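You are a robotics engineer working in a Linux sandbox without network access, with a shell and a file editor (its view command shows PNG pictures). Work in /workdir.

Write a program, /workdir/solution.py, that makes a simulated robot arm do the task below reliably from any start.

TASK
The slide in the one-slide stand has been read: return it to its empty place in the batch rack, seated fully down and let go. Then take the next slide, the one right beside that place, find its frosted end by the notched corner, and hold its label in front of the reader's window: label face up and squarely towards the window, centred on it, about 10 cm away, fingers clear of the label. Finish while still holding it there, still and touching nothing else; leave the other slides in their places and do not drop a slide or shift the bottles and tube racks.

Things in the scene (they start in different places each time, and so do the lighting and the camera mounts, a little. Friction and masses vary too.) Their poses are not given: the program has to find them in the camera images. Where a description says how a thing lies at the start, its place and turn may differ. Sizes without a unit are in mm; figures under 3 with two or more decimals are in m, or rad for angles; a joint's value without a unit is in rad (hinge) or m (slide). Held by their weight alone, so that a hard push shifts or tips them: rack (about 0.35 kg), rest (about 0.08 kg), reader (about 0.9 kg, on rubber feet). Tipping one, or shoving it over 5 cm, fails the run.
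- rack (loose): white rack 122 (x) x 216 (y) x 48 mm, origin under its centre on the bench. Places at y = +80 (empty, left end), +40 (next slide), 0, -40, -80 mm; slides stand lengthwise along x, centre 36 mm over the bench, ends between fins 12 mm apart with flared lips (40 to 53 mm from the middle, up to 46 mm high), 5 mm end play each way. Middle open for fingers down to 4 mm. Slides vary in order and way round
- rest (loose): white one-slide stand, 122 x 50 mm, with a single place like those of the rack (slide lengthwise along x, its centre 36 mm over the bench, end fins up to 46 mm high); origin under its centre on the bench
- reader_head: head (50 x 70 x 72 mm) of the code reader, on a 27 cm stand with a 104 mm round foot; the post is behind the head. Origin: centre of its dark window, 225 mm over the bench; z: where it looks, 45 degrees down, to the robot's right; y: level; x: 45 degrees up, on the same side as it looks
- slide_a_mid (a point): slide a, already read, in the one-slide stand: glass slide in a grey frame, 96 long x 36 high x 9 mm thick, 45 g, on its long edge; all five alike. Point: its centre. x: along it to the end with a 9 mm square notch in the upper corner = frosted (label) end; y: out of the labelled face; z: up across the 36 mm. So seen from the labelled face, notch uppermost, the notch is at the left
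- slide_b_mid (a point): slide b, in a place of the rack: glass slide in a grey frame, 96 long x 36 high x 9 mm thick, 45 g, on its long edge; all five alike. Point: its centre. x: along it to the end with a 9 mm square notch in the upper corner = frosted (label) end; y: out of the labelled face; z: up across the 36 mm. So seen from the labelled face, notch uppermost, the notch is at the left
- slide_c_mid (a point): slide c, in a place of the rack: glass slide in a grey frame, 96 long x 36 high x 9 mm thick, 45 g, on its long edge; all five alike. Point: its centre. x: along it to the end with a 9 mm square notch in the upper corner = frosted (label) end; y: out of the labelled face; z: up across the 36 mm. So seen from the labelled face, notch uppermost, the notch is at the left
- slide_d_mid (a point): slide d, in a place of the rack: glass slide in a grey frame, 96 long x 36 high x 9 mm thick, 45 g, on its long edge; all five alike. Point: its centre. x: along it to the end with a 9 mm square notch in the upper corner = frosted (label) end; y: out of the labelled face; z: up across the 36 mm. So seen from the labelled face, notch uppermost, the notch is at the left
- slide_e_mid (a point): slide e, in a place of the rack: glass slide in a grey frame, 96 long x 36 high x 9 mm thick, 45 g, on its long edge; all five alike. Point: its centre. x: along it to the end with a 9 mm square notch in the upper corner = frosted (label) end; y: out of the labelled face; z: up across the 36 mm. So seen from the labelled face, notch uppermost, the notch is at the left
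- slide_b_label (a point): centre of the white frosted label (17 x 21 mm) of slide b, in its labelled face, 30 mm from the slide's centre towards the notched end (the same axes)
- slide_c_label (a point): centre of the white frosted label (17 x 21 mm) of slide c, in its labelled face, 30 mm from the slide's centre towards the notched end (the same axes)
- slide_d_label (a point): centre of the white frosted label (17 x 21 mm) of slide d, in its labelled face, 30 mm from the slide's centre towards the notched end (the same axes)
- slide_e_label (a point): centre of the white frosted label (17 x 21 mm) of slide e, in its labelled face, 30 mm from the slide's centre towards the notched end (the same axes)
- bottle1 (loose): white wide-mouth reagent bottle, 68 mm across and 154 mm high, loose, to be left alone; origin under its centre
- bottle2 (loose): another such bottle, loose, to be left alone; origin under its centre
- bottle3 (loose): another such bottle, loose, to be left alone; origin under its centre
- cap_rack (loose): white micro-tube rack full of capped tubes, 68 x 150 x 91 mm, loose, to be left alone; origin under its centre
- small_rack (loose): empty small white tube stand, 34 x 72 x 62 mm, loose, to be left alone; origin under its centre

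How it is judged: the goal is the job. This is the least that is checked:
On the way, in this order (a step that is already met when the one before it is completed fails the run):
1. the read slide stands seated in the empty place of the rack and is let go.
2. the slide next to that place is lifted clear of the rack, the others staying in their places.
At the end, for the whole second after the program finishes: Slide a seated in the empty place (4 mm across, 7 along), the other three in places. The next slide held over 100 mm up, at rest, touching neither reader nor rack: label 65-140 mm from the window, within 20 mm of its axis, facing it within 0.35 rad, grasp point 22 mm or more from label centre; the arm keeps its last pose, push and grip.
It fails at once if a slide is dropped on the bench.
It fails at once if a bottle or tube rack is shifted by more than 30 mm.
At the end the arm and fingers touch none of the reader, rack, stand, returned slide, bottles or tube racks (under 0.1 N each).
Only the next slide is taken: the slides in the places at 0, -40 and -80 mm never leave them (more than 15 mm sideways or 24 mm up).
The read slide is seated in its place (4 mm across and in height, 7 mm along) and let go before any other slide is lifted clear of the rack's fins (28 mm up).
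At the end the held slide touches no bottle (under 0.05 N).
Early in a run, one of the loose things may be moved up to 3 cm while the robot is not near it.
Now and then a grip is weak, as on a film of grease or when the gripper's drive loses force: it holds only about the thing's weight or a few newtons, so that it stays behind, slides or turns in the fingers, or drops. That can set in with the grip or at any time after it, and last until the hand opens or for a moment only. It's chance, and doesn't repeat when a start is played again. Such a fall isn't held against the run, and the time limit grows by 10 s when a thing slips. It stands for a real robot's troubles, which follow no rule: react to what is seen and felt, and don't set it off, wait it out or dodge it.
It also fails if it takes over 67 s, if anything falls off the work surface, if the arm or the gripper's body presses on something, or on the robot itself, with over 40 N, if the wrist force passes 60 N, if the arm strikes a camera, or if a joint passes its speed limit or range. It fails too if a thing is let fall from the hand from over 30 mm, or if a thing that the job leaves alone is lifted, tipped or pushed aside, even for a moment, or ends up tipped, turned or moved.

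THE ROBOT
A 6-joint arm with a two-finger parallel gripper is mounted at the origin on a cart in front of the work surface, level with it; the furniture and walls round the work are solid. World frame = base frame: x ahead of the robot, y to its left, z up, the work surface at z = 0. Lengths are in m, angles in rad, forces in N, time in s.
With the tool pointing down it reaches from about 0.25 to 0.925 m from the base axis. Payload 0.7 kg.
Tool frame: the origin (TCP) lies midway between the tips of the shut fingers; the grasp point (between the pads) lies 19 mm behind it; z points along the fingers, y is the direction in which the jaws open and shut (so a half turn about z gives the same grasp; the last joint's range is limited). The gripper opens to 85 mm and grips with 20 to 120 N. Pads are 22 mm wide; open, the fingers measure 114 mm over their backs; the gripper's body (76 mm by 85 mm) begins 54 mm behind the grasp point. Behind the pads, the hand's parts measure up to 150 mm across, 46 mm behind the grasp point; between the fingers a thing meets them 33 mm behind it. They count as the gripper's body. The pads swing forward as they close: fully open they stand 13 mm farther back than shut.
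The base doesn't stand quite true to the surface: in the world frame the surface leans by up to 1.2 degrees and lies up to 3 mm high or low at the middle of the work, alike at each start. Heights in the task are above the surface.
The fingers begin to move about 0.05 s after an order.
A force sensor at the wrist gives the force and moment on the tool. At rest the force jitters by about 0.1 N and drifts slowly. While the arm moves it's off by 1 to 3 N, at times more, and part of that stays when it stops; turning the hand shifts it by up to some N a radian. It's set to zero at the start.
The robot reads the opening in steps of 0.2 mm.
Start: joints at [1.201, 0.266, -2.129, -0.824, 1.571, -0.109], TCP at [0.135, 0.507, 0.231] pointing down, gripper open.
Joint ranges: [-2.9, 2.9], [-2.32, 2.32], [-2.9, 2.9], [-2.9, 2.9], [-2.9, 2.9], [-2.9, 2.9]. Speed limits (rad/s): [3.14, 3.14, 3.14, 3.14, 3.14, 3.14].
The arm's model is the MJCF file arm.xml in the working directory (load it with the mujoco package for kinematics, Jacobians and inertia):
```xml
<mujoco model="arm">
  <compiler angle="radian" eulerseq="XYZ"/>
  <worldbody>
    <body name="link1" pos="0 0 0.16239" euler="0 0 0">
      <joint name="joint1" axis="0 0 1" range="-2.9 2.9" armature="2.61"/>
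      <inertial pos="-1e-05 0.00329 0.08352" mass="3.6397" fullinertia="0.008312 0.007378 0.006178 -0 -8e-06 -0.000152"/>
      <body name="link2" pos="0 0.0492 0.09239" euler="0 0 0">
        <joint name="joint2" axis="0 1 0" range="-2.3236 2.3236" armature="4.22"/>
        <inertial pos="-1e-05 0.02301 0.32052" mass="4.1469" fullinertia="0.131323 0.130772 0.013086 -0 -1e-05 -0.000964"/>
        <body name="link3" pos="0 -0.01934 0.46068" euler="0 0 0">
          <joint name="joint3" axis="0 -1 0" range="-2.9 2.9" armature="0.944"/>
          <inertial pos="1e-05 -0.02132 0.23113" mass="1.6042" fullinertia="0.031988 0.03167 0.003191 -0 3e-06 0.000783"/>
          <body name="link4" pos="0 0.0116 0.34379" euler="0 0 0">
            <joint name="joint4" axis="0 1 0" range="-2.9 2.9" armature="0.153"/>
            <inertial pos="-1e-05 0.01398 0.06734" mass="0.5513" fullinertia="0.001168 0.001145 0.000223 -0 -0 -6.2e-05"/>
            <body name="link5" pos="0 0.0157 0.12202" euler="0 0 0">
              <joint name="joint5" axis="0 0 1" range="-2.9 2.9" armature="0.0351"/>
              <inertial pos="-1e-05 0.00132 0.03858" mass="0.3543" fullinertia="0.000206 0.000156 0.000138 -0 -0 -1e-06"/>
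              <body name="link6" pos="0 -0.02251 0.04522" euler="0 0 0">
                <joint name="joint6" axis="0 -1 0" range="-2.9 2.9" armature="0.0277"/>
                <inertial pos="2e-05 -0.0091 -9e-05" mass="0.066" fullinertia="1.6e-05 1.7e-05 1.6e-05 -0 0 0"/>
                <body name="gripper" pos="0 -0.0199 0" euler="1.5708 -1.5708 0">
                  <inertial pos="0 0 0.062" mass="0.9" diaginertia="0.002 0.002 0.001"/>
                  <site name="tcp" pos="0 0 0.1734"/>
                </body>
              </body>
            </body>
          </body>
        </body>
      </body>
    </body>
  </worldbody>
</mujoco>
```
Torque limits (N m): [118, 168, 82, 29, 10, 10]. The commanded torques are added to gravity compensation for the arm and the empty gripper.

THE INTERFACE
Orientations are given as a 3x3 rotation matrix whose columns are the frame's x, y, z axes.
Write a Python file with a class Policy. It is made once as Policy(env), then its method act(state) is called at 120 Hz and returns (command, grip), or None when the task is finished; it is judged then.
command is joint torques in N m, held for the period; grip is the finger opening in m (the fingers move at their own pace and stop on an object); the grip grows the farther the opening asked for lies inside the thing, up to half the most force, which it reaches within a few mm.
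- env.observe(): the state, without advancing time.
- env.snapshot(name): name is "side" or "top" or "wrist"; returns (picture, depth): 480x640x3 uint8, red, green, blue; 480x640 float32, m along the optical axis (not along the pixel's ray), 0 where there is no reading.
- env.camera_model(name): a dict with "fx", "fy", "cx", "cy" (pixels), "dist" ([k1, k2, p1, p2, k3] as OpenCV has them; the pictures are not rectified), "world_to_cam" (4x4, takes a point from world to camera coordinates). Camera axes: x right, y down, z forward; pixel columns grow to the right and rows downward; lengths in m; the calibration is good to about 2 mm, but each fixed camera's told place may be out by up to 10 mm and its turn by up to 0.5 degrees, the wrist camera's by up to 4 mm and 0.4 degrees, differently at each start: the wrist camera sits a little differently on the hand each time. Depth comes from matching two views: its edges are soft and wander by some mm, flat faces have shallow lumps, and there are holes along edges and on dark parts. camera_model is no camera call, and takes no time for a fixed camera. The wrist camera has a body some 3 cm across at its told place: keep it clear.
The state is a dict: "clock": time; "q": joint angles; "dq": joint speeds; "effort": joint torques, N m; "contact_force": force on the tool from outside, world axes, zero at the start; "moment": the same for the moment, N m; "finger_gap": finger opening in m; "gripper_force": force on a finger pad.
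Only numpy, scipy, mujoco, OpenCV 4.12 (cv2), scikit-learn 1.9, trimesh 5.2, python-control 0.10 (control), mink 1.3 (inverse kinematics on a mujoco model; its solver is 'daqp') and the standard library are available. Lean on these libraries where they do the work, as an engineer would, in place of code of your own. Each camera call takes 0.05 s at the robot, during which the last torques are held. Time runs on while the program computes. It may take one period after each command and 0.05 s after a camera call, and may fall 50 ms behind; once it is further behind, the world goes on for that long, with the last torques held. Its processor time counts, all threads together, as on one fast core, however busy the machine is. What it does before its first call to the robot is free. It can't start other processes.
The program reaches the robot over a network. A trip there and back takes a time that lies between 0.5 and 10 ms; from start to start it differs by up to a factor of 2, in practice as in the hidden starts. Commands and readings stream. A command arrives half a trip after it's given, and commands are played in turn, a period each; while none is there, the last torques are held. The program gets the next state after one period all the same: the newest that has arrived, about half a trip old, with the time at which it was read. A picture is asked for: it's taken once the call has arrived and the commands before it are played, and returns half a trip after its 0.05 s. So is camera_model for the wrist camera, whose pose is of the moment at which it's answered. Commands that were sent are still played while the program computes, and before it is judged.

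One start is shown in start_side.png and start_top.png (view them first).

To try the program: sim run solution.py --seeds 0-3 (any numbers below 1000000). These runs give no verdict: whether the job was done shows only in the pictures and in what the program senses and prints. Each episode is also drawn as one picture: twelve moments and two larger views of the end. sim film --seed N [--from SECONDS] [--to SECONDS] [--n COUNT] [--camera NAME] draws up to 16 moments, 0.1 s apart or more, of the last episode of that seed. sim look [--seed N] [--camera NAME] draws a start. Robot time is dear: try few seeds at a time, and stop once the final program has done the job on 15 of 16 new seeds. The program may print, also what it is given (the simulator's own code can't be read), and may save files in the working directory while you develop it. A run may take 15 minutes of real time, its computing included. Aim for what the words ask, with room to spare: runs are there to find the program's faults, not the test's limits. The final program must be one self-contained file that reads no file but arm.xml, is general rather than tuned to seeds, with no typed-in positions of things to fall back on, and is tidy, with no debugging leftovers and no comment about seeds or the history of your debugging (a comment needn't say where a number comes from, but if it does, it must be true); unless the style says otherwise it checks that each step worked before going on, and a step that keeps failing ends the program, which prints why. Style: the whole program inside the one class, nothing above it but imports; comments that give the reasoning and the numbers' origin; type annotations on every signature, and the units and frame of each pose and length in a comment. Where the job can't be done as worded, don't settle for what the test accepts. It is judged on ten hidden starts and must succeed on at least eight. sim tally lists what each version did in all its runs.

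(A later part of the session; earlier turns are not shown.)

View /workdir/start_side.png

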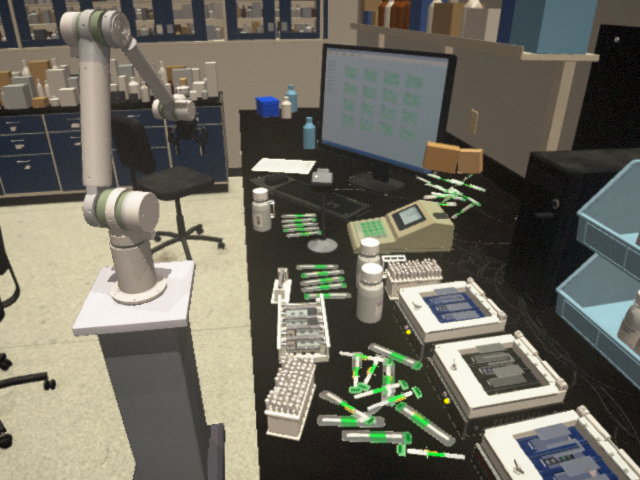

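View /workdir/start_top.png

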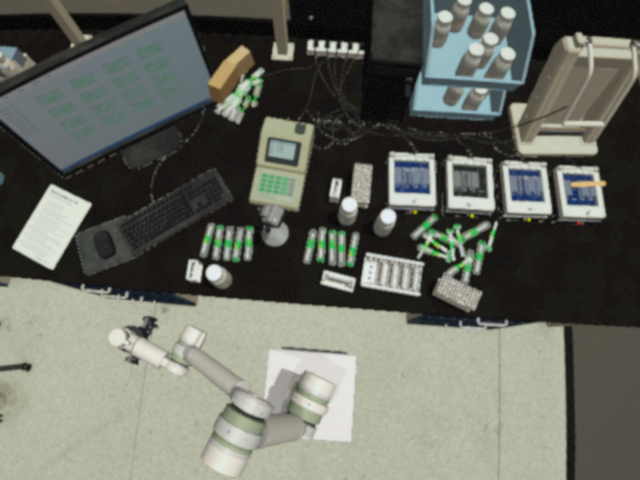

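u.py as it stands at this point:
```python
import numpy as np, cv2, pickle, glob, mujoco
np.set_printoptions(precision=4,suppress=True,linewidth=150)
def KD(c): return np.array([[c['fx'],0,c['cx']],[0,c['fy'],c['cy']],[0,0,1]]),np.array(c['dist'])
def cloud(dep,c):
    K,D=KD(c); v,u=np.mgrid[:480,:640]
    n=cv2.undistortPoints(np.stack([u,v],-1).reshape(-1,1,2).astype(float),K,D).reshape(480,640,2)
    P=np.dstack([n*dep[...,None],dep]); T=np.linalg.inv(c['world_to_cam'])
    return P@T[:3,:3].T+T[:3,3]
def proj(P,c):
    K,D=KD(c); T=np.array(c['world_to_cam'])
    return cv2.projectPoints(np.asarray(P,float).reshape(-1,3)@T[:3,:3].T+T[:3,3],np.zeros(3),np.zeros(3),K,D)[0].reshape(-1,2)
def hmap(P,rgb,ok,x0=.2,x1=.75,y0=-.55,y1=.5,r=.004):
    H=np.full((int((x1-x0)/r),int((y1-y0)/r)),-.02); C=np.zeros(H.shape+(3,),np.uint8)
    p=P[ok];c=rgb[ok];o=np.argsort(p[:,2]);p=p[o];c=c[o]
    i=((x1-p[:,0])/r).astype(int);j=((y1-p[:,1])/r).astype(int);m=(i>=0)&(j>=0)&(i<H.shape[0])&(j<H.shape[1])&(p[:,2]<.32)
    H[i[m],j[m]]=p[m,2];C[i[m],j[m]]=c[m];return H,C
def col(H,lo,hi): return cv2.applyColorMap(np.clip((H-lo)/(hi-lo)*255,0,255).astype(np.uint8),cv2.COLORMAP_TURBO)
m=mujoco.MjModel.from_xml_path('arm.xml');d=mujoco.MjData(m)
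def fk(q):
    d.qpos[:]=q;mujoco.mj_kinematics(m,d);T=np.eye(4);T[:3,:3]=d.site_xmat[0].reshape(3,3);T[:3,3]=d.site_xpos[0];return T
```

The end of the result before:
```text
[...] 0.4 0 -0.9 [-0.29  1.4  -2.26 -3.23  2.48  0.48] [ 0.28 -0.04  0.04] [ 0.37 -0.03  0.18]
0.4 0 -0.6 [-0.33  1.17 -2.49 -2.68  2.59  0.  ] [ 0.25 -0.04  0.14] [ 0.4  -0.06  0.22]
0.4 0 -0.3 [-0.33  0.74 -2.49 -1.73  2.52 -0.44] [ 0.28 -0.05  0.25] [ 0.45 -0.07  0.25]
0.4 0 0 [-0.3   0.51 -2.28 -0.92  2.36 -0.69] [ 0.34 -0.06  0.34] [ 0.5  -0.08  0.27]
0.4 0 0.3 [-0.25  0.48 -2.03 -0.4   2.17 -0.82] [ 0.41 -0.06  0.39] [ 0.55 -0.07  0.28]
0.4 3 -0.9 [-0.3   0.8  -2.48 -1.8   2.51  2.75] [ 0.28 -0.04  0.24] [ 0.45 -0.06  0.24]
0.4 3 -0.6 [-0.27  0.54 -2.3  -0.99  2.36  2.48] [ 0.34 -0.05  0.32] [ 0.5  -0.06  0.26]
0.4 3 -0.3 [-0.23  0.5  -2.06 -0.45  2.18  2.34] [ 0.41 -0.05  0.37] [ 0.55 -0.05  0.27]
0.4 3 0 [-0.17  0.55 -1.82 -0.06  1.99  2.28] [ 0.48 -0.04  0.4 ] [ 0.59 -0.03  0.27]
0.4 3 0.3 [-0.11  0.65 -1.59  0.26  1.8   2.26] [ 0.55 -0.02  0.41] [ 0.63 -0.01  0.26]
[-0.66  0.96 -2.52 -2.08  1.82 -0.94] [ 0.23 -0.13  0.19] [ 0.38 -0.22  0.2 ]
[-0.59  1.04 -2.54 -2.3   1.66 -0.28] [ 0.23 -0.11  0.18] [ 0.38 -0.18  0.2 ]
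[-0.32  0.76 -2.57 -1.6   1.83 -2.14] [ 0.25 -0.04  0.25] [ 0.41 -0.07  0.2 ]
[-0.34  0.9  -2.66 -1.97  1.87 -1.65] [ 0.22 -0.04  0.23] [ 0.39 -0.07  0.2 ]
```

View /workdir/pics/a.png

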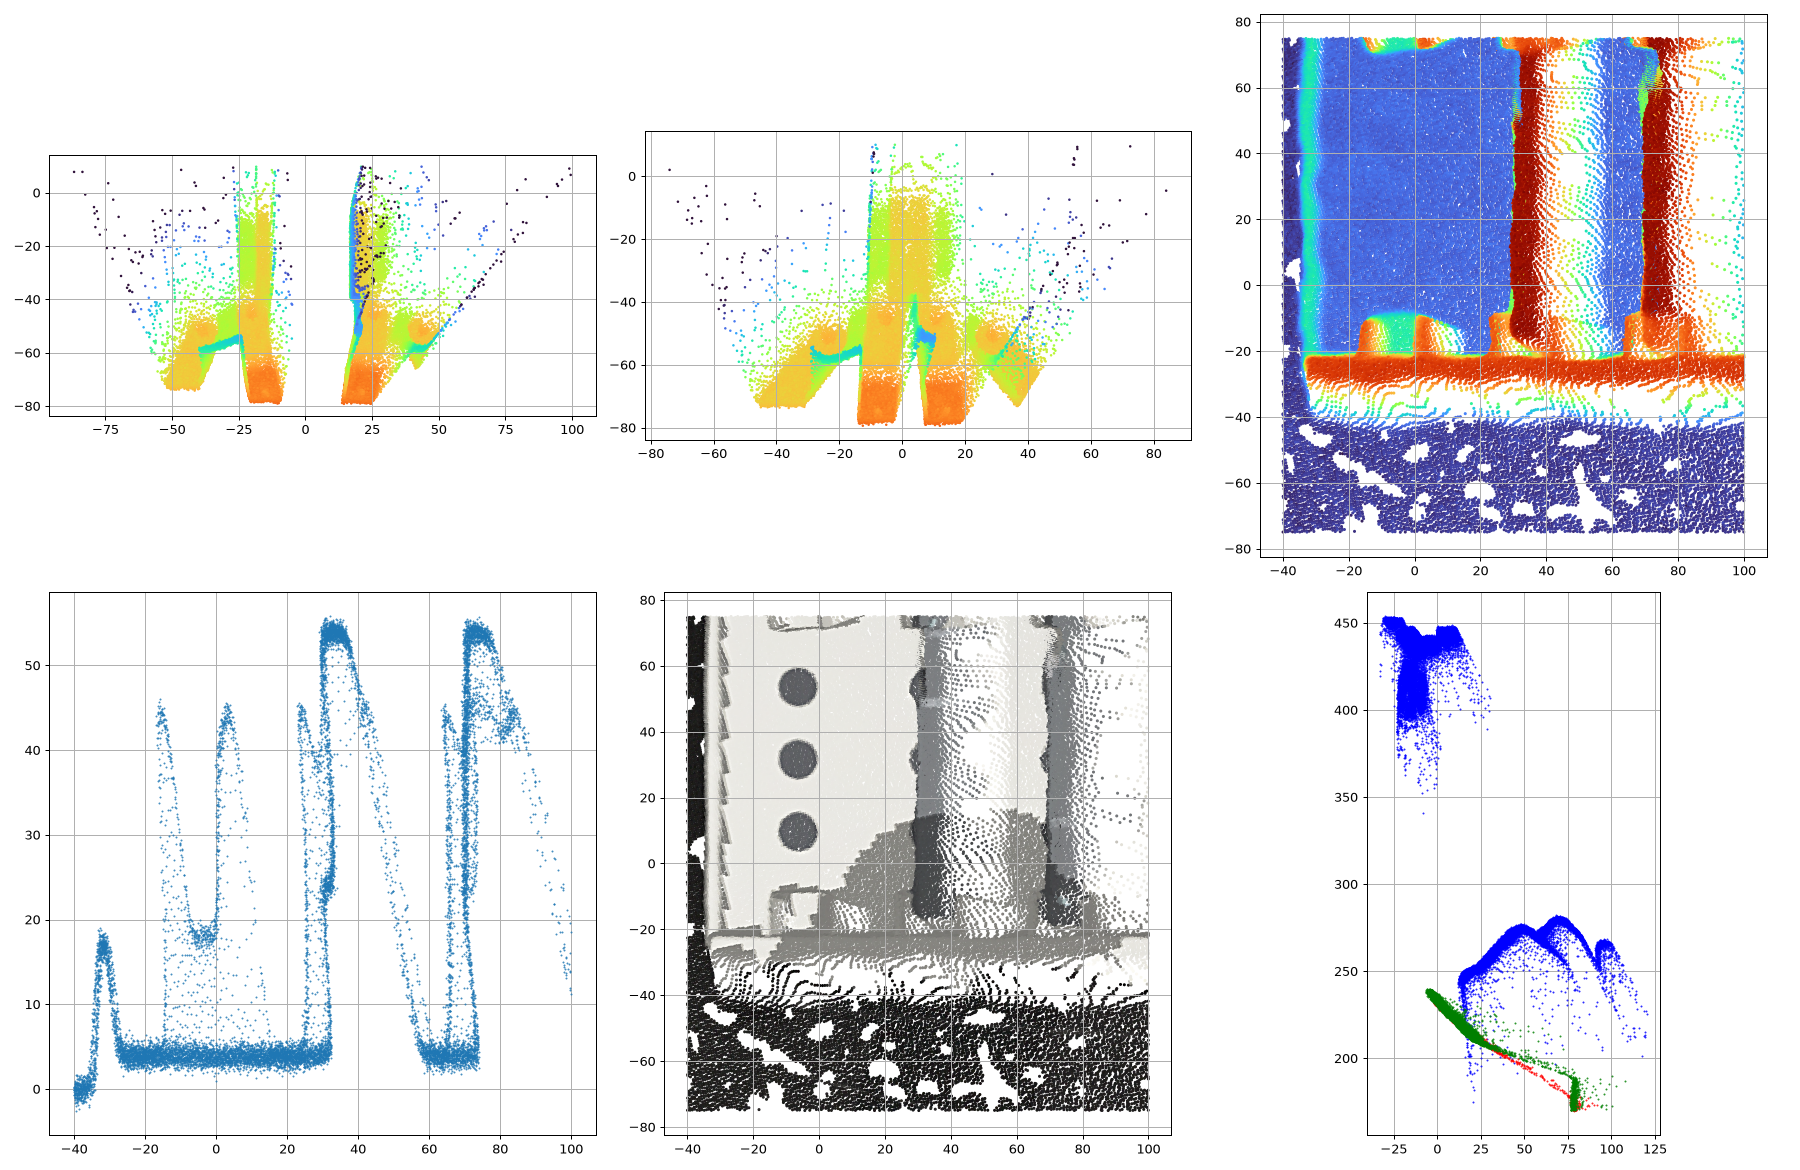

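```bash
cd /workdir; cat > solution.py <<'E'
from collections.abc import Generator, Sequence
from typing import Any

import cv2
import mink
import mujoco
import numpy as np
from scipy.interpolate import CubicSpline
from scipy.optimize import least_squares, minimize
from scipy.spatial.transform import Rotation


class Policy:
    """Return the read slide to the rack, then show the next slide's label to the reader.

    Lengths are in m, angles in rad, forces in N, times in s. A pose is a 4x4 matrix that takes
    points from a thing's own frame to the frame named in its comment. The frames are:
      world  the robot's base;
      bench  the world, tilted and raised so that the measured work surface is z = 0;
      tool   origin between the fingertips, z along the fingers, y along the jaws' travel;
      place  on the bench under the middle of a slide's place, x along the slide, z up;
      slide  at a slide's centre, z towards its notched long edge, x along it towards the end that
             lies on the wrist camera's side of the hand (which may or may not be the notched end).
    The job is a generator that yields one torque command a period, so it reads from top to bottom.
    """

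    Steps = Generator[np.ndarray, None, Any]
    View = dict[str, Any]
    Box = tuple[float, float, float, float, float]  # centre x, y and size x, y (m), then a weight

    PERIOD = 1 / 120  # s

    # Joint friction, fitted to the torques of free moves: dry (N m) and viscous (N m s/rad).
    DRY = np.array([6.8, 9.4, 4.3, 1.06, 0.49, 0.52])
    VISCOUS = np.array([3.7, 7.1, 2.4, 0.35, 0.39, 0.29])
    BANDWIDTH = 24.0  # rad/s; leaves phase margin for a 10 ms round trip plus a period
    JOINT_SPEED = 2.0  # rad/s, peak; two thirds of the limit

    # Sizes from the task (m); heights are over the bench.
    SLIDE_LENGTH, SLIDE_HEIGHT, SLIDE_THICKNESS = 0.096, 0.036, 0.009
    NOTCH = 0.009
    LABEL_OFFSET = 0.030  # from the slide's centre towards the notch
    SEAT = 0.036  # height of a seated slide's centre
    PITCH = 0.040  # between places of the rack
    WINDOW_HEIGHT = 0.225
    READ_DISTANCE = 0.100
    PAD_CENTRE = 0.019  # grasp point behind the fingertips

    # Measured in wrist pictures: the rack's floor has three dark dots along each place (m).
    DOT_RADIUS, DOT_SPACING, FLOOR = 0.006, 0.022, 0.004

    # The knuckles flare out 42 mm behind the fingertips. With the grasp point 7 mm over the slide's
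    # centre they stay 8 mm above the neighbours, and the pads still cover the centre of mass.
    GRASP_RISE = 0.007  # m
    # Leaning the hand back lifts the wrist camera over the 154 mm bottles just beyond the rack.
    LEAN = 0.17  # rad
    # 7 mm of play on each side of the slide and 10 mm from finger to neighbour.
    OPENING = 0.023  # m
    # Height of a carried slide's centre: its lower edge passes 28 mm over the seated slides.
    CARRY = 0.100  # m, bench
    TRIES = 4

    def __init__(self, env: Any) -> None:
        self.env = env
        self.model = mujoco.MjModel.from_xml_path("arm.xml")
        self.model.opt.gravity[:] = 0  # the robot compensates gravity itself
        self.data = mujoco.MjData(self.model)
        self.arm = mink.Configuration(self.model)
        self.reach = mink.FrameTask("tcp", "site", position_cost=1.0, orientation_cost=0.3)
        self.random = np.random.default_rng(0)
        self.lens = {name: self._lens(env.camera_model(name)) for name in ("top", "wrist")}
        self.state = env.observe()
        self.target = np.array(self.state["q"])  # rad, the servo's set point
        self.trim = np.zeros(6)  # N m, the servo's integral term
        self.grip = self.OPENING  # m
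        self.bench = np.eye(4)  # bench in world; measured before the first move
        told = np.linalg.inv(env.camera_model("wrist")["world_to_cam"])  # camera in world
        self.mount = np.linalg.inv(self._tool(self.target)) @ told  # wrist camera in tool
        self.job = self._job()

    def act(self, state: dict[str, Any]) -> tuple[np.ndarray, float] | None:
        self.state = state
        try:
            return next(self.job), self.grip
        except StopIteration:
            return None
        except RuntimeError as reason:
            print(f"Stopped at {state['clock']:.1f} s: {reason}")
            return None

    # ------------------------------------------------------------------ the job

    def _job(self) -> Steps:
        place, stand, head = self._survey()
        yield from self._hold(0.05)
        here = self._tool(self.target)
        over = self._viewpoint(place)
        # Swing round 7 cm over the reader, the tallest thing on the way.
        high = [self._pose((*p[:2], 0.36), z=np.arctan2(p[1], p[0])) @ self._down() for p in (here[:3, 3], head)]
        yield from self._travel(high + [self._pose((0, 0, 0.12)) @ over, over])
        place = yield from self._calibrate(place)
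        yield from self._travel([self._viewpoint(stand)])
        view = yield from self._look()
        slide = self._find_standing(view, stand)
        yield from self._travel([self._viewpoint(slide)])
        view = yield from self._look()
        slide = self._find_standing(view, slide)
        held = yield from self._pick(slide)
        yield from self._travel([self._viewpoint(place)], speed=0.3)
        view = yield from self._look()
        place = self._find_place(view, place)
        held = self._find_held(view)
        yield from self._insert(place, held[0])
        yield from self._travel([self._viewpoint(place)])
        view = yield from self._look()
        place = self._find_rack(view, place)
        print('a', (np.linalg.inv(place) @ self._find_standing(view, place))[:3, 3])
        window = yield from self._visit_reader(head)
        nxt = place @ self._pose((0, -self.PITCH, 0))
        yield from self._travel([self._pose((0, 0, 0.15)) @ self._viewpoint(nxt), self._viewpoint(nxt)])
        view = yield from self._look()
        slide = self._find_standing(view, nxt)
        print('b', (np.linalg.inv(nxt) @ slide)[:3, 3])
        held = yield from self._pick(slide)
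        yield from self._present(window, *held)

    def _calibrate(self, place: np.ndarray) -> Steps:
        """Correct the wrist camera's mount and the bench frame; return the empty place (bench).

        The told mount may be 4 mm out and the fins leave 1.5 mm. The mount's error turns with the
        hand while the bench and the rack stay put, so two views a quarter turn apart separate them.
        """
        for attempt in range(self.TRIES):
            sights = []
            for turn in (0.0, np.pi / 2):
                yield from self._travel([self._viewpoint(place @ self._pose(z=turn))])
                view = yield from self._look()
                place = self._find_place(view, place)
                # The place's origin, then points of the bare bench (m, camera frame).
                seen = np.vstack([place[:3, 3], view["bare"]])
                seen[0, 2] = view["plane"] @ (*seen[0, :2], 1)
                sights.append((self._tool(view["q"]), self._apply(np.linalg.inv(view["camera"]), seen)))

            def mounted(x: np.ndarray) -> np.ndarray:
                return self.mount @ self._pose((x[0], x[1], 0), x=x[2], y=x[3])

            def misfit(x: np.ndarray) -> np.ndarray:
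                a, b = (self._apply(tool @ mounted(x), seen) for tool, seen in sights)
                bare = np.vstack([a[1:], b[1:]])
                return np.r_[10 * (a[0, :2] - b[0, :2]), bare[:, :2] @ x[4:6] + x[6] - bare[:, 2]]

            x = least_squares(misfit, np.zeros(7)).x
            print('calib', x)
            # A correction far beyond the told error means that the rack moved between the views.
            if np.hypot(x[0], x[1]) < 0.008:
                self.mount = mounted(x)
                self.bench = self.bench @ self._plane_frame(x[4:])
                return place
        raise RuntimeError("the wrist camera's two views of the rack do not agree")

    def _pick(self, slide: np.ndarray) -> Steps:
        """Grip a standing slide (pose in bench) and lift it clear of the fins."""
        grasp = slide @ self._pose((0, 0, self.GRASP_RISE)) @ self._down()  # tool in bench
        above = self._pose((0, 0, self.CARRY - self.SEAT)) @ grasp
        yield from self._travel([self._pose((0, 0, 0.045)) @ grasp])
        yield from self._line(grasp, speed=0.10, limit=8.0)
        self.grip = 0.0
        yield from self._hold(0.6)
        print('grip', self.state['finger_gap'], self.state['gripper_force'])
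        yield from self._line(above, speed=0.10, limit=10.0)
        view = yield from self._look()
        held = self._find_held(view)
        return held

    def _insert(self, place: np.ndarray, held: np.ndarray) -> Steps:
        """Lower the held slide (pose in tool) into a place (pose in bench) and let go."""
        def tool_at(height: float) -> np.ndarray:
            return place @ self._pose((0, 0, height)) @ np.linalg.inv(held)

        yield from self._travel([tool_at(self.CARRY - 0.015)], speed=0.2)
        ok = yield from self._line(tool_at(self.SEAT + 0.004), speed=0.06, limit=6.0)
        ok2 = yield from self._line(tool_at(self.SEAT - 0.003), speed=0.015, limit=4.0)
        print('insert', ok, ok2, (np.linalg.inv(place) @ self._tool(self.state['q']) @ held)[:3, 3], self.state['contact_force'])
        self.grip = self.OPENING
        yield from self._hold(0.5)
        yield from self._line(tool_at(self.CARRY - 0.015), speed=0.12)

    def _visit_reader(self, head: np.ndarray) -> Steps:
        """Look down on the reader's head (point in bench); return the window's pose (bench)."""
        # From 7 cm to the right the sloping top face shows well, and the fingers stay above the head.
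        over = self._viewpoint(self._pose(head + (0.03, -0.07, 0)), height=0.50)
        rise = self._tool(self.target)
        rise[2, 3] = over[2, 3] - 0.05
        yield from self._travel([rise, over])
        view = yield from self._look()
        return self._find_window(view, head)

    def _present(self, window: np.ndarray, held: np.ndarray, notch: int) -> Steps:
        """Hold the label on the window's axis. window: in bench; held: slide in tool."""
        q, tool = self._reading_pose(window, held, notch)
        back = self._pose(-0.06 * np.r_[-window[:2, 2] * np.sqrt(2), -0.3]) @ tool
        here = self._tool(self.target)
        rise = self._pose((0, 0, 0.07)) @ here
        yield from self._follow([self._solve(rise, self.target), self._solve(back, q)], speed=0.3)
        yield from self._line(tool, speed=0.12, limit=8.0)
        view = yield from self._look()
        held, notch = self._find_held(view)
        print('final', q, (np.linalg.inv(window) @ self._tool(self.state['q']) @ held @ (notch * self.LABEL_OFFSET, 0, 0, 1)))
        yield from self._hold(0.3)

    def _reading_pose(self, window: np.ndarray, held: np.ndarray, notch: int) -> tuple[np.ndarray, np.ndarray]:
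        """Joint angles and tool pose (bench) that put the label squarely before the window.

        The turn about the window's axis is free. The slide is kept as near to level as the last
        joint's range and the wrist's fold allow.
        """
        # The label in slide, turned so that x points to the notch and y out of the labelled face.
        label = self._pose((notch * self.LABEL_OFFSET, 0, 0), z=0.0 if notch > 0 else np.pi)
        # The same in window: y back along the line of sight, z along the window's x, so notch up.
        facing = self._pose((0, 0, self.READ_DISTANCE))
        facing[:3, :3] = [[0, 0, 1], [1, 0, 0], [0, -1, 0]]
        facing[:3, 0] = np.cross(facing[:3, 1], facing[:3, 2])
        for roll in sorted(np.arange(-0.6, 1.0, 0.1), key=abs):
            tool = window @ facing @ self._pose(y=roll) @ np.linalg.inv(held @ label)
            seed = np.array([0.0, 0.5, -2.3, -1.0, 2.3, 0.0 if notch > 0 else 2.5])
            q = self._ik(tool, seed)
            if q is not None and abs(q[5]) < 2.72 and q[3] > -1.9 and q[2] > -2.65:
                return q, tool
        raise RuntimeError("the arm cannot reach the reading pose")

    # ------------------------------------------------------------------ seeing

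    def _survey(self) -> tuple[np.ndarray, np.ndarray, np.ndarray]:
        """From the top camera, to about 1 cm: empty place and stand (poses), head (point); bench."""
        colour, depth = self.env.snapshot("top")
        camera = np.linalg.inv(self.env.camera_model("top")["world_to_cam"])  # in world
        view = self._view("top", colour, depth, camera)
        self.bench = self._plane_frame(view["plane"])
        points, colour = view["points"], colour[view["valid"]].astype(np.float32)
        # The search covers the arm's reach ahead of the base (m, bench).
        middle, half, cell = self._pose((0.55, 0, 0)), (0.38, 0.70), 0.005
        height = points[:, 2]
        low = (height > -0.02) & (height < 0.062)
        bright = colour.min(axis=1)
        white = low & (bright > 0.65 * np.percentile(bright[low], 98))
        raised = low & (height > 0.014)
        maps = [self._raster(points, 2.0 * mask - 1, middle, half, cell) for mask in (white, raised)]

        outline = [(0, -0.08, 0.122, 0.216, 1.5), (0, -0.08, 0.152, 0.246, -0.5)]
        rack, score = self._match(maps, [outline, self._rack_tops(0.016)], middle, cell, np.arange(-1.2, 1.2, 0.1))
        print('rack', rack[:2, 3], self._yaw(rack), score)
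        local = self._apply(np.linalg.inv(rack), points)
        free = (abs(local[:, 0]) > 0.068) | (abs(local[:, 1] + 0.08) > 0.115)
        maps = [self._raster(points, 2.0 * (mask & free) - 1, middle, half, cell) for mask in (white, raised)]
        outline = [(0, 0, 0.122, 0.050, 2.0), (0, 0, 0.146, 0.074, -1.0)]
        ridge = [(0, 0, 0.115, 0.018, 3.0), (0, 0, 0.146, 0.074, -0.6)]
        # The stand is symmetric; this half turn suits the last joint and keeps the hand off the reader.
        stand, score = self._match(maps, [outline, ridge], middle, cell, np.arange(-0.7, 2.45, 0.1))
        print('stand', stand[:2, 3], self._yaw(stand), score)

        # The head is the one small island between the bottles' height and the reader's own 27 cm.
        tall = points[height > 0.19]
        islands = (self._raster(tall, np.ones(len(tall)), middle, half, cell) > 0).astype(np.uint8)
        count, labels, stats, centres = cv2.connectedComponentsWithStats(cv2.dilate(islands, np.ones((3, 3))))
        peaks = self._raster(tall, tall[:, 2], middle, half, cell)
        heads = [i for i in range(1, count) if 0.24 < peaks[labels == i].max() < 0.31
                 and 0.002 < stats[i, cv2.CC_STAT_AREA] * cell**2 < 0.012]
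        if not heads:
            raise RuntimeError("the top camera does not show the reader")
        spots = [self._apply(middle, np.r_[(centres[i] - (np.array(labels.shape[::-1]) - 1) / 2) * cell, 0.25]) for i in heads]
        print('head', spots)
        return rack, stand, min(spots, key=np.linalg.norm)

    def _rack_tops(self, width: float) -> list[Box]:
        """The rack from above, in the empty place's frame: two long walls and the slides between.

        width (m) is how wide a slide's edge shows. The next slide is left out: it may be gone.
        """
        walls = [(side * 0.057, -0.08, 0.8 * width, 0.216, 1.3) for side in (-1, 1)]
        slides = [(0, -k * self.PITCH, 0.09, width, 1.3) for k in (1, 2, 3, 4)]
        return walls + slides + [(0, -0.08, 0.15, 0.25, -0.3)]

    def _find_rack(self, view: View, guess: np.ndarray) -> np.ndarray:
        """The empty place (pose in bench) from the tops of the walls and slides, to about 1 mm."""
        points = view["points"][view["points"][:, 2] < 0.062]
        cell = 0.002
        tops = self._raster(points, 2.0 * (points[:, 2] > 0.042) - 1, guess, (0.13, 0.26), cell)
        place, score = self._match([tops], [self._rack_tops(0.009)], guess, cell, np.arange(-0.25, 0.26, 0.05))
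        print('find_rack', place[:2, 3], self._yaw(place), score)
        return place

    def _find_place(self, view: View, guess: np.ndarray) -> np.ndarray:
        """The empty place (pose in bench), sharpened by the three dots on its floor."""
        place = self._find_rack(view, guess)
        cell = 0.00025
        x, y = np.meshgrid(np.arange(-160, 161) * cell, np.arange(-64, 65) * cell)  # m, place
        floor = self._apply(place, np.stack([x, y, np.full_like(x, self.FLOOR)], axis=-1))
        floor[..., 2] += floor[..., :2] @ view["plane"][:2] + view["plane"][2]
        pixels = self._project(view, floor)
        # In the logarithm a dot's rim is the same step in light and in shadow.
        grey = np.log(cv2.remap(view["colour"], pixels, None, cv2.INTER_LINEAR).mean(axis=2, dtype=np.float32) + 5)
        inner = (slice(28, -28), slice(28, -28))  # leaves 7 mm of search each way
        rim = np.min([np.hypot(x[inner] - k * self.DOT_SPACING, y[inner]) for k in (-1, 0, 1)], axis=0) - self.DOT_RADIUS
        step = (rim * np.exp(-0.5 * (rim / 0.0005) ** 2)).astype(np.float32)
        _, score, _, (column, row) = cv2.minMaxLoc(cv2.matchTemplate(grey, step, cv2.TM_CCOEFF) / abs(step).sum())
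        print('dots', (column - 28) * cell, (row - 28) * cell, score)
        return place @ self._pose(((column - 28) * cell, (row - 28) * cell, 0))

    def _find_standing(self, view: View, guess: np.ndarray) -> np.ndarray:
        """A slide that stands near a place (pose in bench), from its top edge; pose in bench."""
        guess = self._pose((*guess[:2, 3], 0), z=self._yaw(guess))
        points = view["points"][view["points"][:, 2] < 0.062]
        cell = 0.001
        tops = self._raster(points, 2.0 * (points[:, 2] > 0.0505) - 1, guess, (0.10, 0.035), cell)
        edge = [(0, 0, 0.087, 0.009, 2.0), (0, 0, 0.097, 0.018, -1.0)]
        pose, score = self._match([tops], [edge], guess, cell, np.arange(-0.25, 0.26, 0.05))
        print('standing', pose[:2, 3], self._yaw(pose), score)
        return pose @ self._pose((0, 0, self.SEAT))

    def _find_held(self, view: View) -> tuple[np.ndarray, int]:
        return np.linalg.inv(self._pose((0, 0, self.GRASP_RISE)) @ self._down()), 1

    def _find_window(self, view: View, head: np.ndarray) -> np.ndarray:
        """The window's pose (bench), from the head's sloping top face near a point (bench).

        The window looks down and cannot be seen from above. But it lies half the head's 50 mm under
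        the top face, midway across it, at a known height, and these three fix its centre.
        """
        points = view["points"]
        points = points[(np.linalg.norm(points[:, :2] - head[:2], axis=1) < 0.10) & (abs(points[:, 2] - 0.26) < 0.035)]
        if len(points) < 1000:
            raise RuntimeError("the wrist camera does not show the reader's head")
        best = np.zeros(len(points), bool)
        for yaw in np.arange(-0.9, 0.9, 0.03):
            offset = points @ (np.sin(yaw), -np.cos(yaw), 1.0) / np.sqrt(2)
            counts, edges = np.histogram(offset, bins=np.arange(offset.min(), offset.max() + 0.002, 0.001))
            face = abs(offset - edges[np.argmax(counts[1:] + counts[:-1]) + 1]) < 0.0012
            best = max(best, face, key=np.count_nonzero)
        face = points[best]
        normal = np.linalg.svd(face - face.mean(axis=0), full_matrices=False)[2][2]
        normal *= np.sign(normal[2])
        ahead = np.r_[normal[:2] / np.linalg.norm(normal[:2]), 0]
        up, sight = (ahead + (0, 0, 1)) / np.sqrt(2), (ahead - (0, 0, 1)) / np.sqrt(2)
        level = np.cross(sight, up)
        left, right = np.percentile(face @ level, (1, 99))
        window = np.eye(4)
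        window[:3, :3] = np.column_stack([up, level, sight])
        window[:3, 3] = np.linalg.solve([up, level, (0, 0, 1)], [(face @ up).mean() - 0.025, (left + right) / 2, self.WINDOW_HEIGHT])
        print('window', window[:3, 3], normal, right - left, len(face))
        return window

    def _look(self) -> Steps:
        """Settle and take a wrist picture."""
        yield from self._hold(0.12)
        yield np.zeros(6)  # held through the picture: dry friction alone keeps the arm still
        colour, depth = self.env.snapshot("wrist")
        q = np.array(self.env.observe()["q"])
        return self._view("wrist", colour, depth, self._tool(q) @ self.mount) | {"q": q}

    def _view(self, name: str, colour: np.ndarray, depth: np.ndarray, camera: np.ndarray) -> View:
        """Turn a picture from a camera (pose in bench) into points whose z is height over the bench."""
        valid = depth > 0
        if name == "wrist":
            # Soft edges smear into points in mid-air; they show as depth steps of over 2 mm a pixel.
            valid &= cv2.morphologyEx(cv2.medianBlur(depth, 3), cv2.MORPH_GRADIENT, np.ones((3, 3))) < 0.004 + 0.004 * depth
        raw = self._apply(camera, self.lens[name]["rays"][valid] * depth[valid, None])
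        # The bench top is black: fit a plane to dark points near z = 0, trimming ever closer.
        bare = raw[::13][(colour[valid][::13].max(axis=1) < 70) & (abs(raw[::13, 2]) < 0.035)]
        bare = bare[np.hypot(bare[:, 0], bare[:, 1]) < 0.85]
        plane = np.zeros(3)  # z = plane . (x, y, 1)
        if len(bare) > 1000:
            for _ in range(5):
                across = np.c_[bare[:, :2], np.ones(len(bare))]
                plane = np.linalg.lstsq(across, bare[:, 2], rcond=None)[0]
                error = abs(across @ plane - bare[:, 2])
                bare = bare[error < 3.5 * np.median(error)]
        points = raw.copy()
        points[:, 2] -= raw[:, :2] @ plane[:2] + plane[2]
        return {"colour": colour, "valid": valid, "camera": camera, "raw": raw, "points": points,
                "plane": plane, "bare": bare[::10]}

    @staticmethod
    def _lens(told: dict[str, Any]) -> dict[str, np.ndarray]:
        """A camera's matrix, distortion, and each pixel's ray at unit depth (camera frame)."""
        matrix = np.array([[told["fx"], 0, told["cx"]], [0, told["fy"], told["cy"]], [0, 0, 1]])
        pixels = np.dstack(np.meshgrid(np.arange(640.0), np.arange(480.0)))
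        rays = cv2.undistortPoints(pixels.reshape(-1, 1, 2), matrix, np.asarray(told["dist"])).reshape(480, 640, 2)
        return {"matrix": matrix, "dist": np.asarray(told["dist"]), "rays": np.dstack([rays, np.ones((480, 640))])}

    def _project(self, view: View, points: np.ndarray) -> np.ndarray:
        """Pixels in a wrist view of points (m, bench)."""
        lens = self.lens["wrist"]
        seen = self._apply(np.linalg.inv(view["camera"]), points).reshape(-1, 3)
        pixels = cv2.projectPoints(seen, np.zeros(3), np.zeros(3), lens["matrix"], lens["dist"])[0]
        return pixels.reshape(*points.shape[:-1], 2).astype(np.float32)

    def _raster(self, points: np.ndarray, values: np.ndarray, frame: np.ndarray, half: tuple[float, float], cell: float) -> np.ndarray:
        """Mean value per cell (m) over +-half (m) of a frame's xy plane; 0 where nothing is seen."""
        middle = np.round(np.array(half) / cell).astype(int)
        index = np.round(self._apply(np.linalg.inv(frame), points)[:, :2] / cell).astype(int) + middle
        columns, rows = 2 * middle + 1
        inside = (index[:, 0] >= 0) & (index[:, 0] < columns) & (index[:, 1] >= 0) & (index[:, 1] < rows)
        flat = index[inside, 1] * columns + index[inside, 0]
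        total, count = (np.bincount(flat, weights, rows * columns) for weights in (values[inside], None))
        return (total / np.maximum(count, 1)).reshape(rows, columns).astype(np.float32)

    def _match(self, maps: list[np.ndarray], patterns: list[list[Box]], frame: np.ndarray, cell: float, yaws: np.ndarray) -> tuple[np.ndarray, float]:
        """Slide and turn patterns of weighted boxes over rasters made in a frame.

        Returns the best pose, in the frame's parent, and its correlation (1 at most).
        """
        radius = int(max(np.hypot(abs(x) + sx / 2, abs(y) + sy / 2) for boxes in patterns for x, y, sx, sy, _ in boxes) / cell) + 2
        axis = np.arange(-radius, radius + 1) * cell

        def cover(centre: float, size: float) -> np.ndarray:
            return np.clip((size / 2 - abs(axis - centre)) / cell + 0.5, 0, 1)

        pattern = np.dstack([sum(w * np.outer(cover(y, sy), cover(x, sx)) for x, y, sx, sy, w in boxes) for boxes in patterns])
        pattern = (pattern / abs(pattern).sum()).astype(np.float32)
        scene = np.pad(np.dstack(maps), ((radius, radius), (radius, radius), (0, 0)))
        size = pattern.shape[:2]
        found = []
        for yaw in yaws:
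            turned = cv2.warpAffine(pattern, cv2.getRotationMatrix2D((radius, radius), -np.degrees(yaw), 1), size)
            _, score, _, (column, row) = cv2.minMaxLoc(cv2.matchTemplate(scene, turned, cv2.TM_CCORR))
            found.append((score, column, row, yaw))
        scene = cv2.GaussianBlur(scene, (0, 0), 0.8)

        def mismatch(x: np.ndarray) -> float:
            warp = cv2.getRotationMatrix2D((radius, radius), -np.degrees(x[2]), 1)
            warp[:, 2] += x[:2]
            return -float(np.vdot(cv2.warpAffine(scene, warp, size, flags=cv2.INTER_LINEAR | cv2.WARP_INVERSE_MAP), pattern))

        score, *start = max(found)
        simplex = start + np.vstack([np.zeros(3), np.diag([1, 1, 0.02])])
        x = minimize(mismatch, start, method="Nelder-Mead", options={"initial_simplex": simplex, "xatol": 0.02, "maxfev": 80}).x
        shift = (x[:2] - (np.array(maps[0].shape[::-1]) - 1) / 2) * cell
        return frame @ self._pose((*shift, 0), z=x[2]), score

    # ------------------------------------------------------------------ moving

    def _travel(self, poses: list[np.ndarray], speed: float = 0.6) -> Steps:
        """Move smoothly through tool poses (bench), the tool no faster than speed (m/s)."""
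        knots = [self.target]
        for pose in poses:
            knots.append(self._solve(pose, knots[-1]))
        yield from self._follow(knots[1:], speed)

    def _line(self, goal: np.ndarray, speed: float, limit: float = 15.0) -> Steps:
        """Move the tool straight to a pose (bench); False if a force over limit (N) stopped it."""
        start = self._tool(self.target)
        turn = Rotation.from_matrix(goal[:3, :3] @ start[:3, :3].T).as_rotvec()
        knots = [self.target]
        for share in np.linspace(0.25, 1, 4):
            pose = start + share * (goal - start)
            pose[:3, :3] = Rotation.from_rotvec(share * turn).as_matrix() @ start[:3, :3]
            knots.append(self._solve(pose, knots[-1]))
        return (yield from self._follow(knots[1:], speed, limit))

    def _follow(self, knots: list[np.ndarray], speed: float, limit: float = 20.0) -> Steps:
        """Run a spline through joint angles; False if the force changed by over limit (N) on the way."""
        knots = np.array([self.target] + knots)
        along = np.r_[0, np.cumsum(np.linalg.norm(np.diff(knots, axis=0), axis=1) + 1e-6)]
        path = CubicSpline(along / along[-1], knots, bc_type="natural")
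        samples = path(np.linspace(0, 1, 21))
        tool_rate = 20 * np.linalg.norm(np.diff([self._tool(q)[:3, 3] for q in samples], axis=0), axis=1).max()  # m
        joint_rate = 20 * abs(np.diff(samples, axis=0)).max()  # rad
        # A minimum-jerk move peaks at 1.875 times its mean speed and 5.8 length/time^2; allow 1.5 m/s^2.
        duration = max(1.875 * tool_rate / speed, 1.875 * joint_rate / self.JOINT_SPEED, np.sqrt(5.8 * tool_rate / 1.5), 0.3)
        count = int(duration / self.PERIOD) + 1
        u = np.arange(count + 2).clip(0, count) / count
        q = path(10 * u**3 - 15 * u**4 + 6 * u**5)
        dq = np.gradient(q, self.PERIOD, axis=0)
        ddq = np.gradient(dq, self.PERIOD, axis=0)
        # The sensor's offset depends on the hand's turn and history, so only changes are trusted.
        before = np.array(self.state["contact_force"])
        for k in range(1, count + 2):
            if np.linalg.norm(self.state["contact_force"] - before) > limit:
                self.target = np.array(self.state["q"])
                yield from self._hold(0.1)
                return False
            self.target = q[k - 1]  # the readings are about a period older than the command
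            yield self._servo(dq[k - 1], dq[k], ddq[k])
        return True

    def _hold(self, duration: float) -> Steps:
        for _ in range(round(duration / self.PERIOD)):
            yield self._servo(np.zeros(6), np.zeros(6), np.zeros(6))

    def _servo(self, speed: np.ndarray, next_speed: np.ndarray, acceleration: np.ndarray) -> np.ndarray:
        """Computed torque (N m) with friction feed-forward, about the set point self.target."""
        error, w = self.target - self.state["q"], self.BANDWIDTH
        self.data.qpos[:], self.data.qvel[:] = self.state["q"], next_speed
        self.data.qacc[:] = acceleration + w * w * error + 1.6 * w * (speed - self.state["dq"])
        mujoco.mj_inverse(self.model, self.data)
        # Pushing with a little under the dry friction towards the set point frees a stuck joint
        # without a limit cycle; the small integral term makes up the rest.
        direction = np.clip((next_speed + 20 * error) / 0.006, -1, 1)
        self.trim = np.clip(0.99 * self.trim + 6 * self.DRY * error, -0.3 * self.DRY, 0.3 * self.DRY)
        return self.data.qfrc_inverse + 0.9 * self.DRY * direction + self.VISCOUS * next_speed + self.trim

    # ------------------------------------------------------------------ geometry

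    def _tool(self, q: np.ndarray) -> np.ndarray:
        """The tool's pose (bench) at joint angles q."""
        self.arm.update(q)
        return np.linalg.solve(self.bench, self.arm.get_transform_frame_to_world("tcp", "site").as_matrix())

    def _ik(self, pose: np.ndarray, seed: np.ndarray) -> np.ndarray | None:
        """Joint angles near seed for a tool pose (bench), or None if it is out of range."""
        self.reach.set_target(mink.SE3.from_matrix(self.bench @ pose))
        self.arm.update(seed)
        for _ in range(40):
            step = mink.solve_ik(self.arm, [self.reach], 1.0, "daqp", damping=1e-6, limits=[])
            self.arm.update(self.arm.q + step * min(1.0, 0.4 / (abs(step).max() + 1e-12)))
            if abs(step).max() < 1e-3:
                q = self.arm.q
                reached = np.linalg.norm(self.reach.compute_error(self.arm)) < 1e-4
                return q if reached and np.all(abs(q) < self.model.jnt_range[:, 1] - 0.1) else None
        return None

    def _solve(self, pose: np.ndarray, seed: np.ndarray) -> np.ndarray:
        q = self._ik(pose, seed)
        if q is None:
            raise RuntimeError(f"the arm cannot reach {pose[:3, 3].round(3)}")
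        return q

    def _down(self) -> np.ndarray:
        """The tool's pose, in a frame at its grasp point with z up and the wrist camera towards +x."""
        return self._pose(x=np.pi) @ self._pose(y=self.LEAN) @ self._pose((0, 0, self.PAD_CENTRE))

    def _viewpoint(self, frame: np.ndarray, height: float = 0.27) -> np.ndarray:
        """Tool pose (bench) with the wrist camera at a height (m, bench) over a frame (bench).

        The camera stands 15 mm short of the frame's origin, so that a whole slide shows past the fingers.
        """
        hand = self._down()
        hand[:3, 3] -= (hand @ self.mount)[:3, 3]
        return self._pose((*frame[:2, 3], height), z=self._yaw(frame)) @ self._pose((-0.015, 0, 0)) @ hand

    def _plane_frame(self, plane: np.ndarray) -> np.ndarray:
        """The frame whose xy plane is z = plane . (x, y, 1), for a slight slope."""
        return self._pose((0, 0, plane[2]), x=np.arctan(plane[1]), y=-np.arctan(plane[0]))

    @staticmethod
    def _pose(position: Sequence[float] = (0, 0, 0), x: float = 0.0, y: float = 0.0, z: float = 0.0) -> np.ndarray:
        """A pose from a position (m) and turns (rad) about the parent's x, then y, then z."""
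        pose = np.eye(4)
        pose[:3, :3], pose[:3, 3] = Rotation.from_euler("xyz", (x, y, z)).as_matrix(), position
        return pose

    @staticmethod
    def _yaw(pose: np.ndarray) -> float:
        return float(np.arctan2(pose[1, 0], pose[0, 0]))

    @staticmethod
    def _apply(pose: np.ndarray, points: np.ndarray) -> np.ndarray:
        return points @ pose[:3, :3].T + pose[:3, 3]
E
cat > off.py <<'E'
from u import *
import importlib, solution, time
class Env:
    def __init__(s,D): s.D=D
    def observe(s): return s.D['state']
    def snapshot(s,n): return s.D[n][0]
    def camera_model(s,n): return s.D[n][1]
def mk(i=0): return solution.Policy(Env(pickle.load(open(sorted(glob.glob('data/p1_*'))[i],'rb'))))
E
cat > t1.py <<'E'
from off import *
cv2.setNumThreads(1)
for i in range(6):
    p=mk(i);t=time.process_time();r=p._survey();print(time.process_time()-t,p.bench[2])
p=mk(0);place,stand,head=p._survey();p.bench=np.eye(4)
S,L,top=pickle.load(open('data/p2_0.pkl','rb'))
def V(i):
    (rgb,dep),c,st,st2=S[i];return p._view('wrist',rgb,dep,np.linalg.inv(c['world_to_cam']))
for i in (7,9,10):
    t=time.process_time();v=V(i);t1=time.process_time();p._find_place(v,place);print(t1-t,time.process_time()-t1)
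for i in (4,5,6):p._find_standing(V(i),stand)
w=p._find_window(V(1),head)
for n in(1,-1):print(p._reading_pose(w,p._find_held(None)[0],n))
# servo test on a local arm
for trip,fs in((0,1),(1,1),(2,1),(1,.8),(1,1.25)):
    p=mk(0);M=mujoco.MjModel.from_xml_path('arm.xml');M.opt.gravity[:]=0;M.opt.timestep=1/960;M.dof_frictionloss[:]=p.DRY*fs;M.dof_damping[:]=p.VISCOUS*fs;M.dof_solimp[:,0]=.99;M.dof_solimp[:,1]=.999;M.dof_solref[:,0]=.004
    D=mujoco.MjData(M);D.qpos[:]=p.target;buf=[np.zeros(6)]*trip;log=[]
    def job():
        yield from p._travel([p._viewpoint(place)]);yield from p._hold(.15);log.append(None)
        g=place@p._pose((0,0,.043))@p._down()
        yield from p._travel([p._pose((0,0,.045))@g]);log.append(None)
        yield from p._line(g,.06);log.append(None)
        yield from p._hold(1);log.append(None)
    p.job=job();out=[];cur=[]
    while True:
        r=p.act(dict(clock=0,q=D.qpos.copy(),dq=D.qvel+np.random.randn(6)*.001,contact_force=np.zeros(3)))
        if log: log.clear();c=np.array(cur);out.append((len(c),np.abs(c).max(0).round(2),c[-1].round(2)));cur=[]
        if r is None:break
        cur.append((p._tool(D.qpos)-p._tool(p.target))[:3,3]*1e3)
        buf.append(r[0]);D.qfrc_applied[:]=buf.pop(0);mujoco.mj_step(M,D,8)
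    print(trip,fs,np.abs(D.qvel).max());[print('  ',*o) for o in out]
E
OMP_NUM_THREADS=1 python t1.py
```

```text
rack [ 0.4574 -0.203 ] -0.1358572941123494 0.6952775716781616
stand [ 0.43 -0.04] 1.5705352896572142 0.8521147966384888
head [array([0.4965, 0.1568, 0.25  ])]
0.43780011499999993 [ 0.0187  0.0004  0.9998 -0.0024]
rack [ 0.4603 -0.1861] 0.07269593945448165 0.6481739282608032
stand [ 0.435 -0.04 ] 1.5716310771994944 0.782145619392395
head [array([0.5429, 0.1488, 0.25  ])]
0.42912907899999997 [ 0.02    0.0081  0.9998 -0.0046]
rack [ 0.4494 -0.1677] 0.18076015264452905 0.669206976890564
stand [ 0.425 -0.04 ] 1.5688719693990438 0.780677318572998
head [array([0.5824, 0.1375, 0.25  ])]
0.4767815620000002 [ 0.0197  0.0134  0.9997 -0.0127]
rack [ 0.4971 -0.2099] -0.20130219005239333 0.7635027170181274
stand [ 0.4391 -0.0202] 1.6647442898554512 0.7544617652893066
head [array([0.558 , 0.1932, 0.25  ])]
0.5260254979999996 [ 0.0253  0.0078  0.9996 -0.0046]
rack [ 0.4399 -0.2   ] -0.002250270183339689 0.6223362684249878
stand [ 0.4297 -0.0279] 1.7805381385422279 0.7437527179718018
head [array([0.5337, 0.1556, 0.25  ])]
0.44595986099999996 [ 0.0205  0.0054  0.9998 -0.0123]
rack [ 0.445 -0.205] 1.1102230246251565e-15 0.7819041013717651
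stand [ 0.4256 -0.0187] 1.7840004871140156 0.8519169092178345
head [array([0.5502, 0.1635, 0.25  ])]
0.45156218599999987 [ 0.02    0.0088  0.9998 -0.0141]
rack [ 0.4574 -0.203 ] -0.1358572941123494 0.6952775716781616
stand [ 0.43 -0.04] 1.5705352896572142 0.8521147966384888
head [array([0.4965, 0.1568, 0.25  ])]
find_rack [ 0.4932 -0.1713] -0.18927260669121262 0.3606187701225281
dots -0.0015 -0.002 0.10086943954229355
0.039074417999999334 0.13253022800000025
find_rack [ 0.4996 -0.173 ] -0.19514307096551115 0.32513198256492615
dots 0.004 -0.0022500000000000003 0.11022350192070007
0.029264629000000042 0.11173449099999999
find_rack [ 0.4928 -0.2067] -0.1978760664879632 0.28584766387939453
dots -0.00125 -0.0015 0.3864750564098358
0.032410076000000565 0.10758933400000004
standing [ 0.4345 -0.0288] 1.703591691371033 0.5988674163818359
standing [ 0.4351 -0.029 ] 1.7071802319259934 0.6181240081787109
standing [ 0.4295 -0.0276] 1.6930997909119114 0.5377950668334961
window [0.5392 0.1716 0.225 ] [-0.2098 -0.6694  0.7127] 0.05853613399517388 7189
(array([-0.1832,  0.7008, -2.5287, -1.874 ,  2.3348,  0.2363]), array([[ 0.9371, -0.2115,  0.2777,  0.4934],
       [-0.3456, -0.6747,  0.6522,  0.1185],
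       [ 0.0495, -0.7071, -0.7054,  0.1479],
       [ 0.    ,  0.    ,  0.    ,  1.    ]]))
(array([-0.1745,  0.5213, -1.9036, -0.0777,  2.2519,  2.6966]), array([[-0.8793,  0.2115, -0.4268,  0.4837],
       [-0.1845,  0.6747,  0.7146,  0.1108],
       [ 0.4391,  0.7071, -0.5542,  0.1583],
       [ 0.    ,  0.    ,  0.    ,  1.    ]]))
0 1 5.40041556194714e-05
   386 [0.14 0.08 0.15] [ 0.07 -0.05  0.08]
   72 [0.35 0.43 0.12] [-0.04  0.01 -0.05]
   177 [0.12 0.06 0.05] [-0.12  0.05  0.01]
   120 [0.12 0.05 0.02] [-0.09  0.03  0.02]
1 1 5.273047160525738e-05
   386 [0.15 0.08 0.17] [ 0.07 -0.02  0.09]
   72 [0.4  0.44 0.12] [-0.18 -0.03  0.06]
   177 [0.18 0.08 0.05] [-0.14 -0.01  0.01]
   120 [0.14 0.02 0.02] [-0.11 -0.02  0.02]
2 1 5.078902339994264e-05
   386 [0.2  0.07 0.17] [ 0.08 -0.02  0.08]
   72 [0.72 0.45 0.2 ] [-0.36 -0.02  0.12]
   177 [0.35 0.04 0.13] [-0.11  0.02  0.03]
   120 [0.11 0.02 0.03] [-0.09  0.    0.03]
1 0.8 3.8677291357755064e-05
   386 [0.2  0.14 0.19] [ 0.05 -0.08  0.1 ]
   72 [0.4  0.23 0.1 ] [-0.04  0.04  0.03]
   177 [0.17 0.09 0.07] [-0.08  0.06 -0.01]
   120 [0.08 0.06 0.01] [-0.06  0.04 -0.  ]
1 1.25 0.0004441224638733268
   386 [0.51 0.2  0.54] [ 0.03 -0.15  0.07]
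   72 [1.49 1.13 0.3 ] [-0.25  0.16  0.03]
   177 [0.25 0.21 0.04] [-0.17  0.17  0.01]
   120 [0.17 0.17 0.03] [-0.13  0.1   0.03]
```

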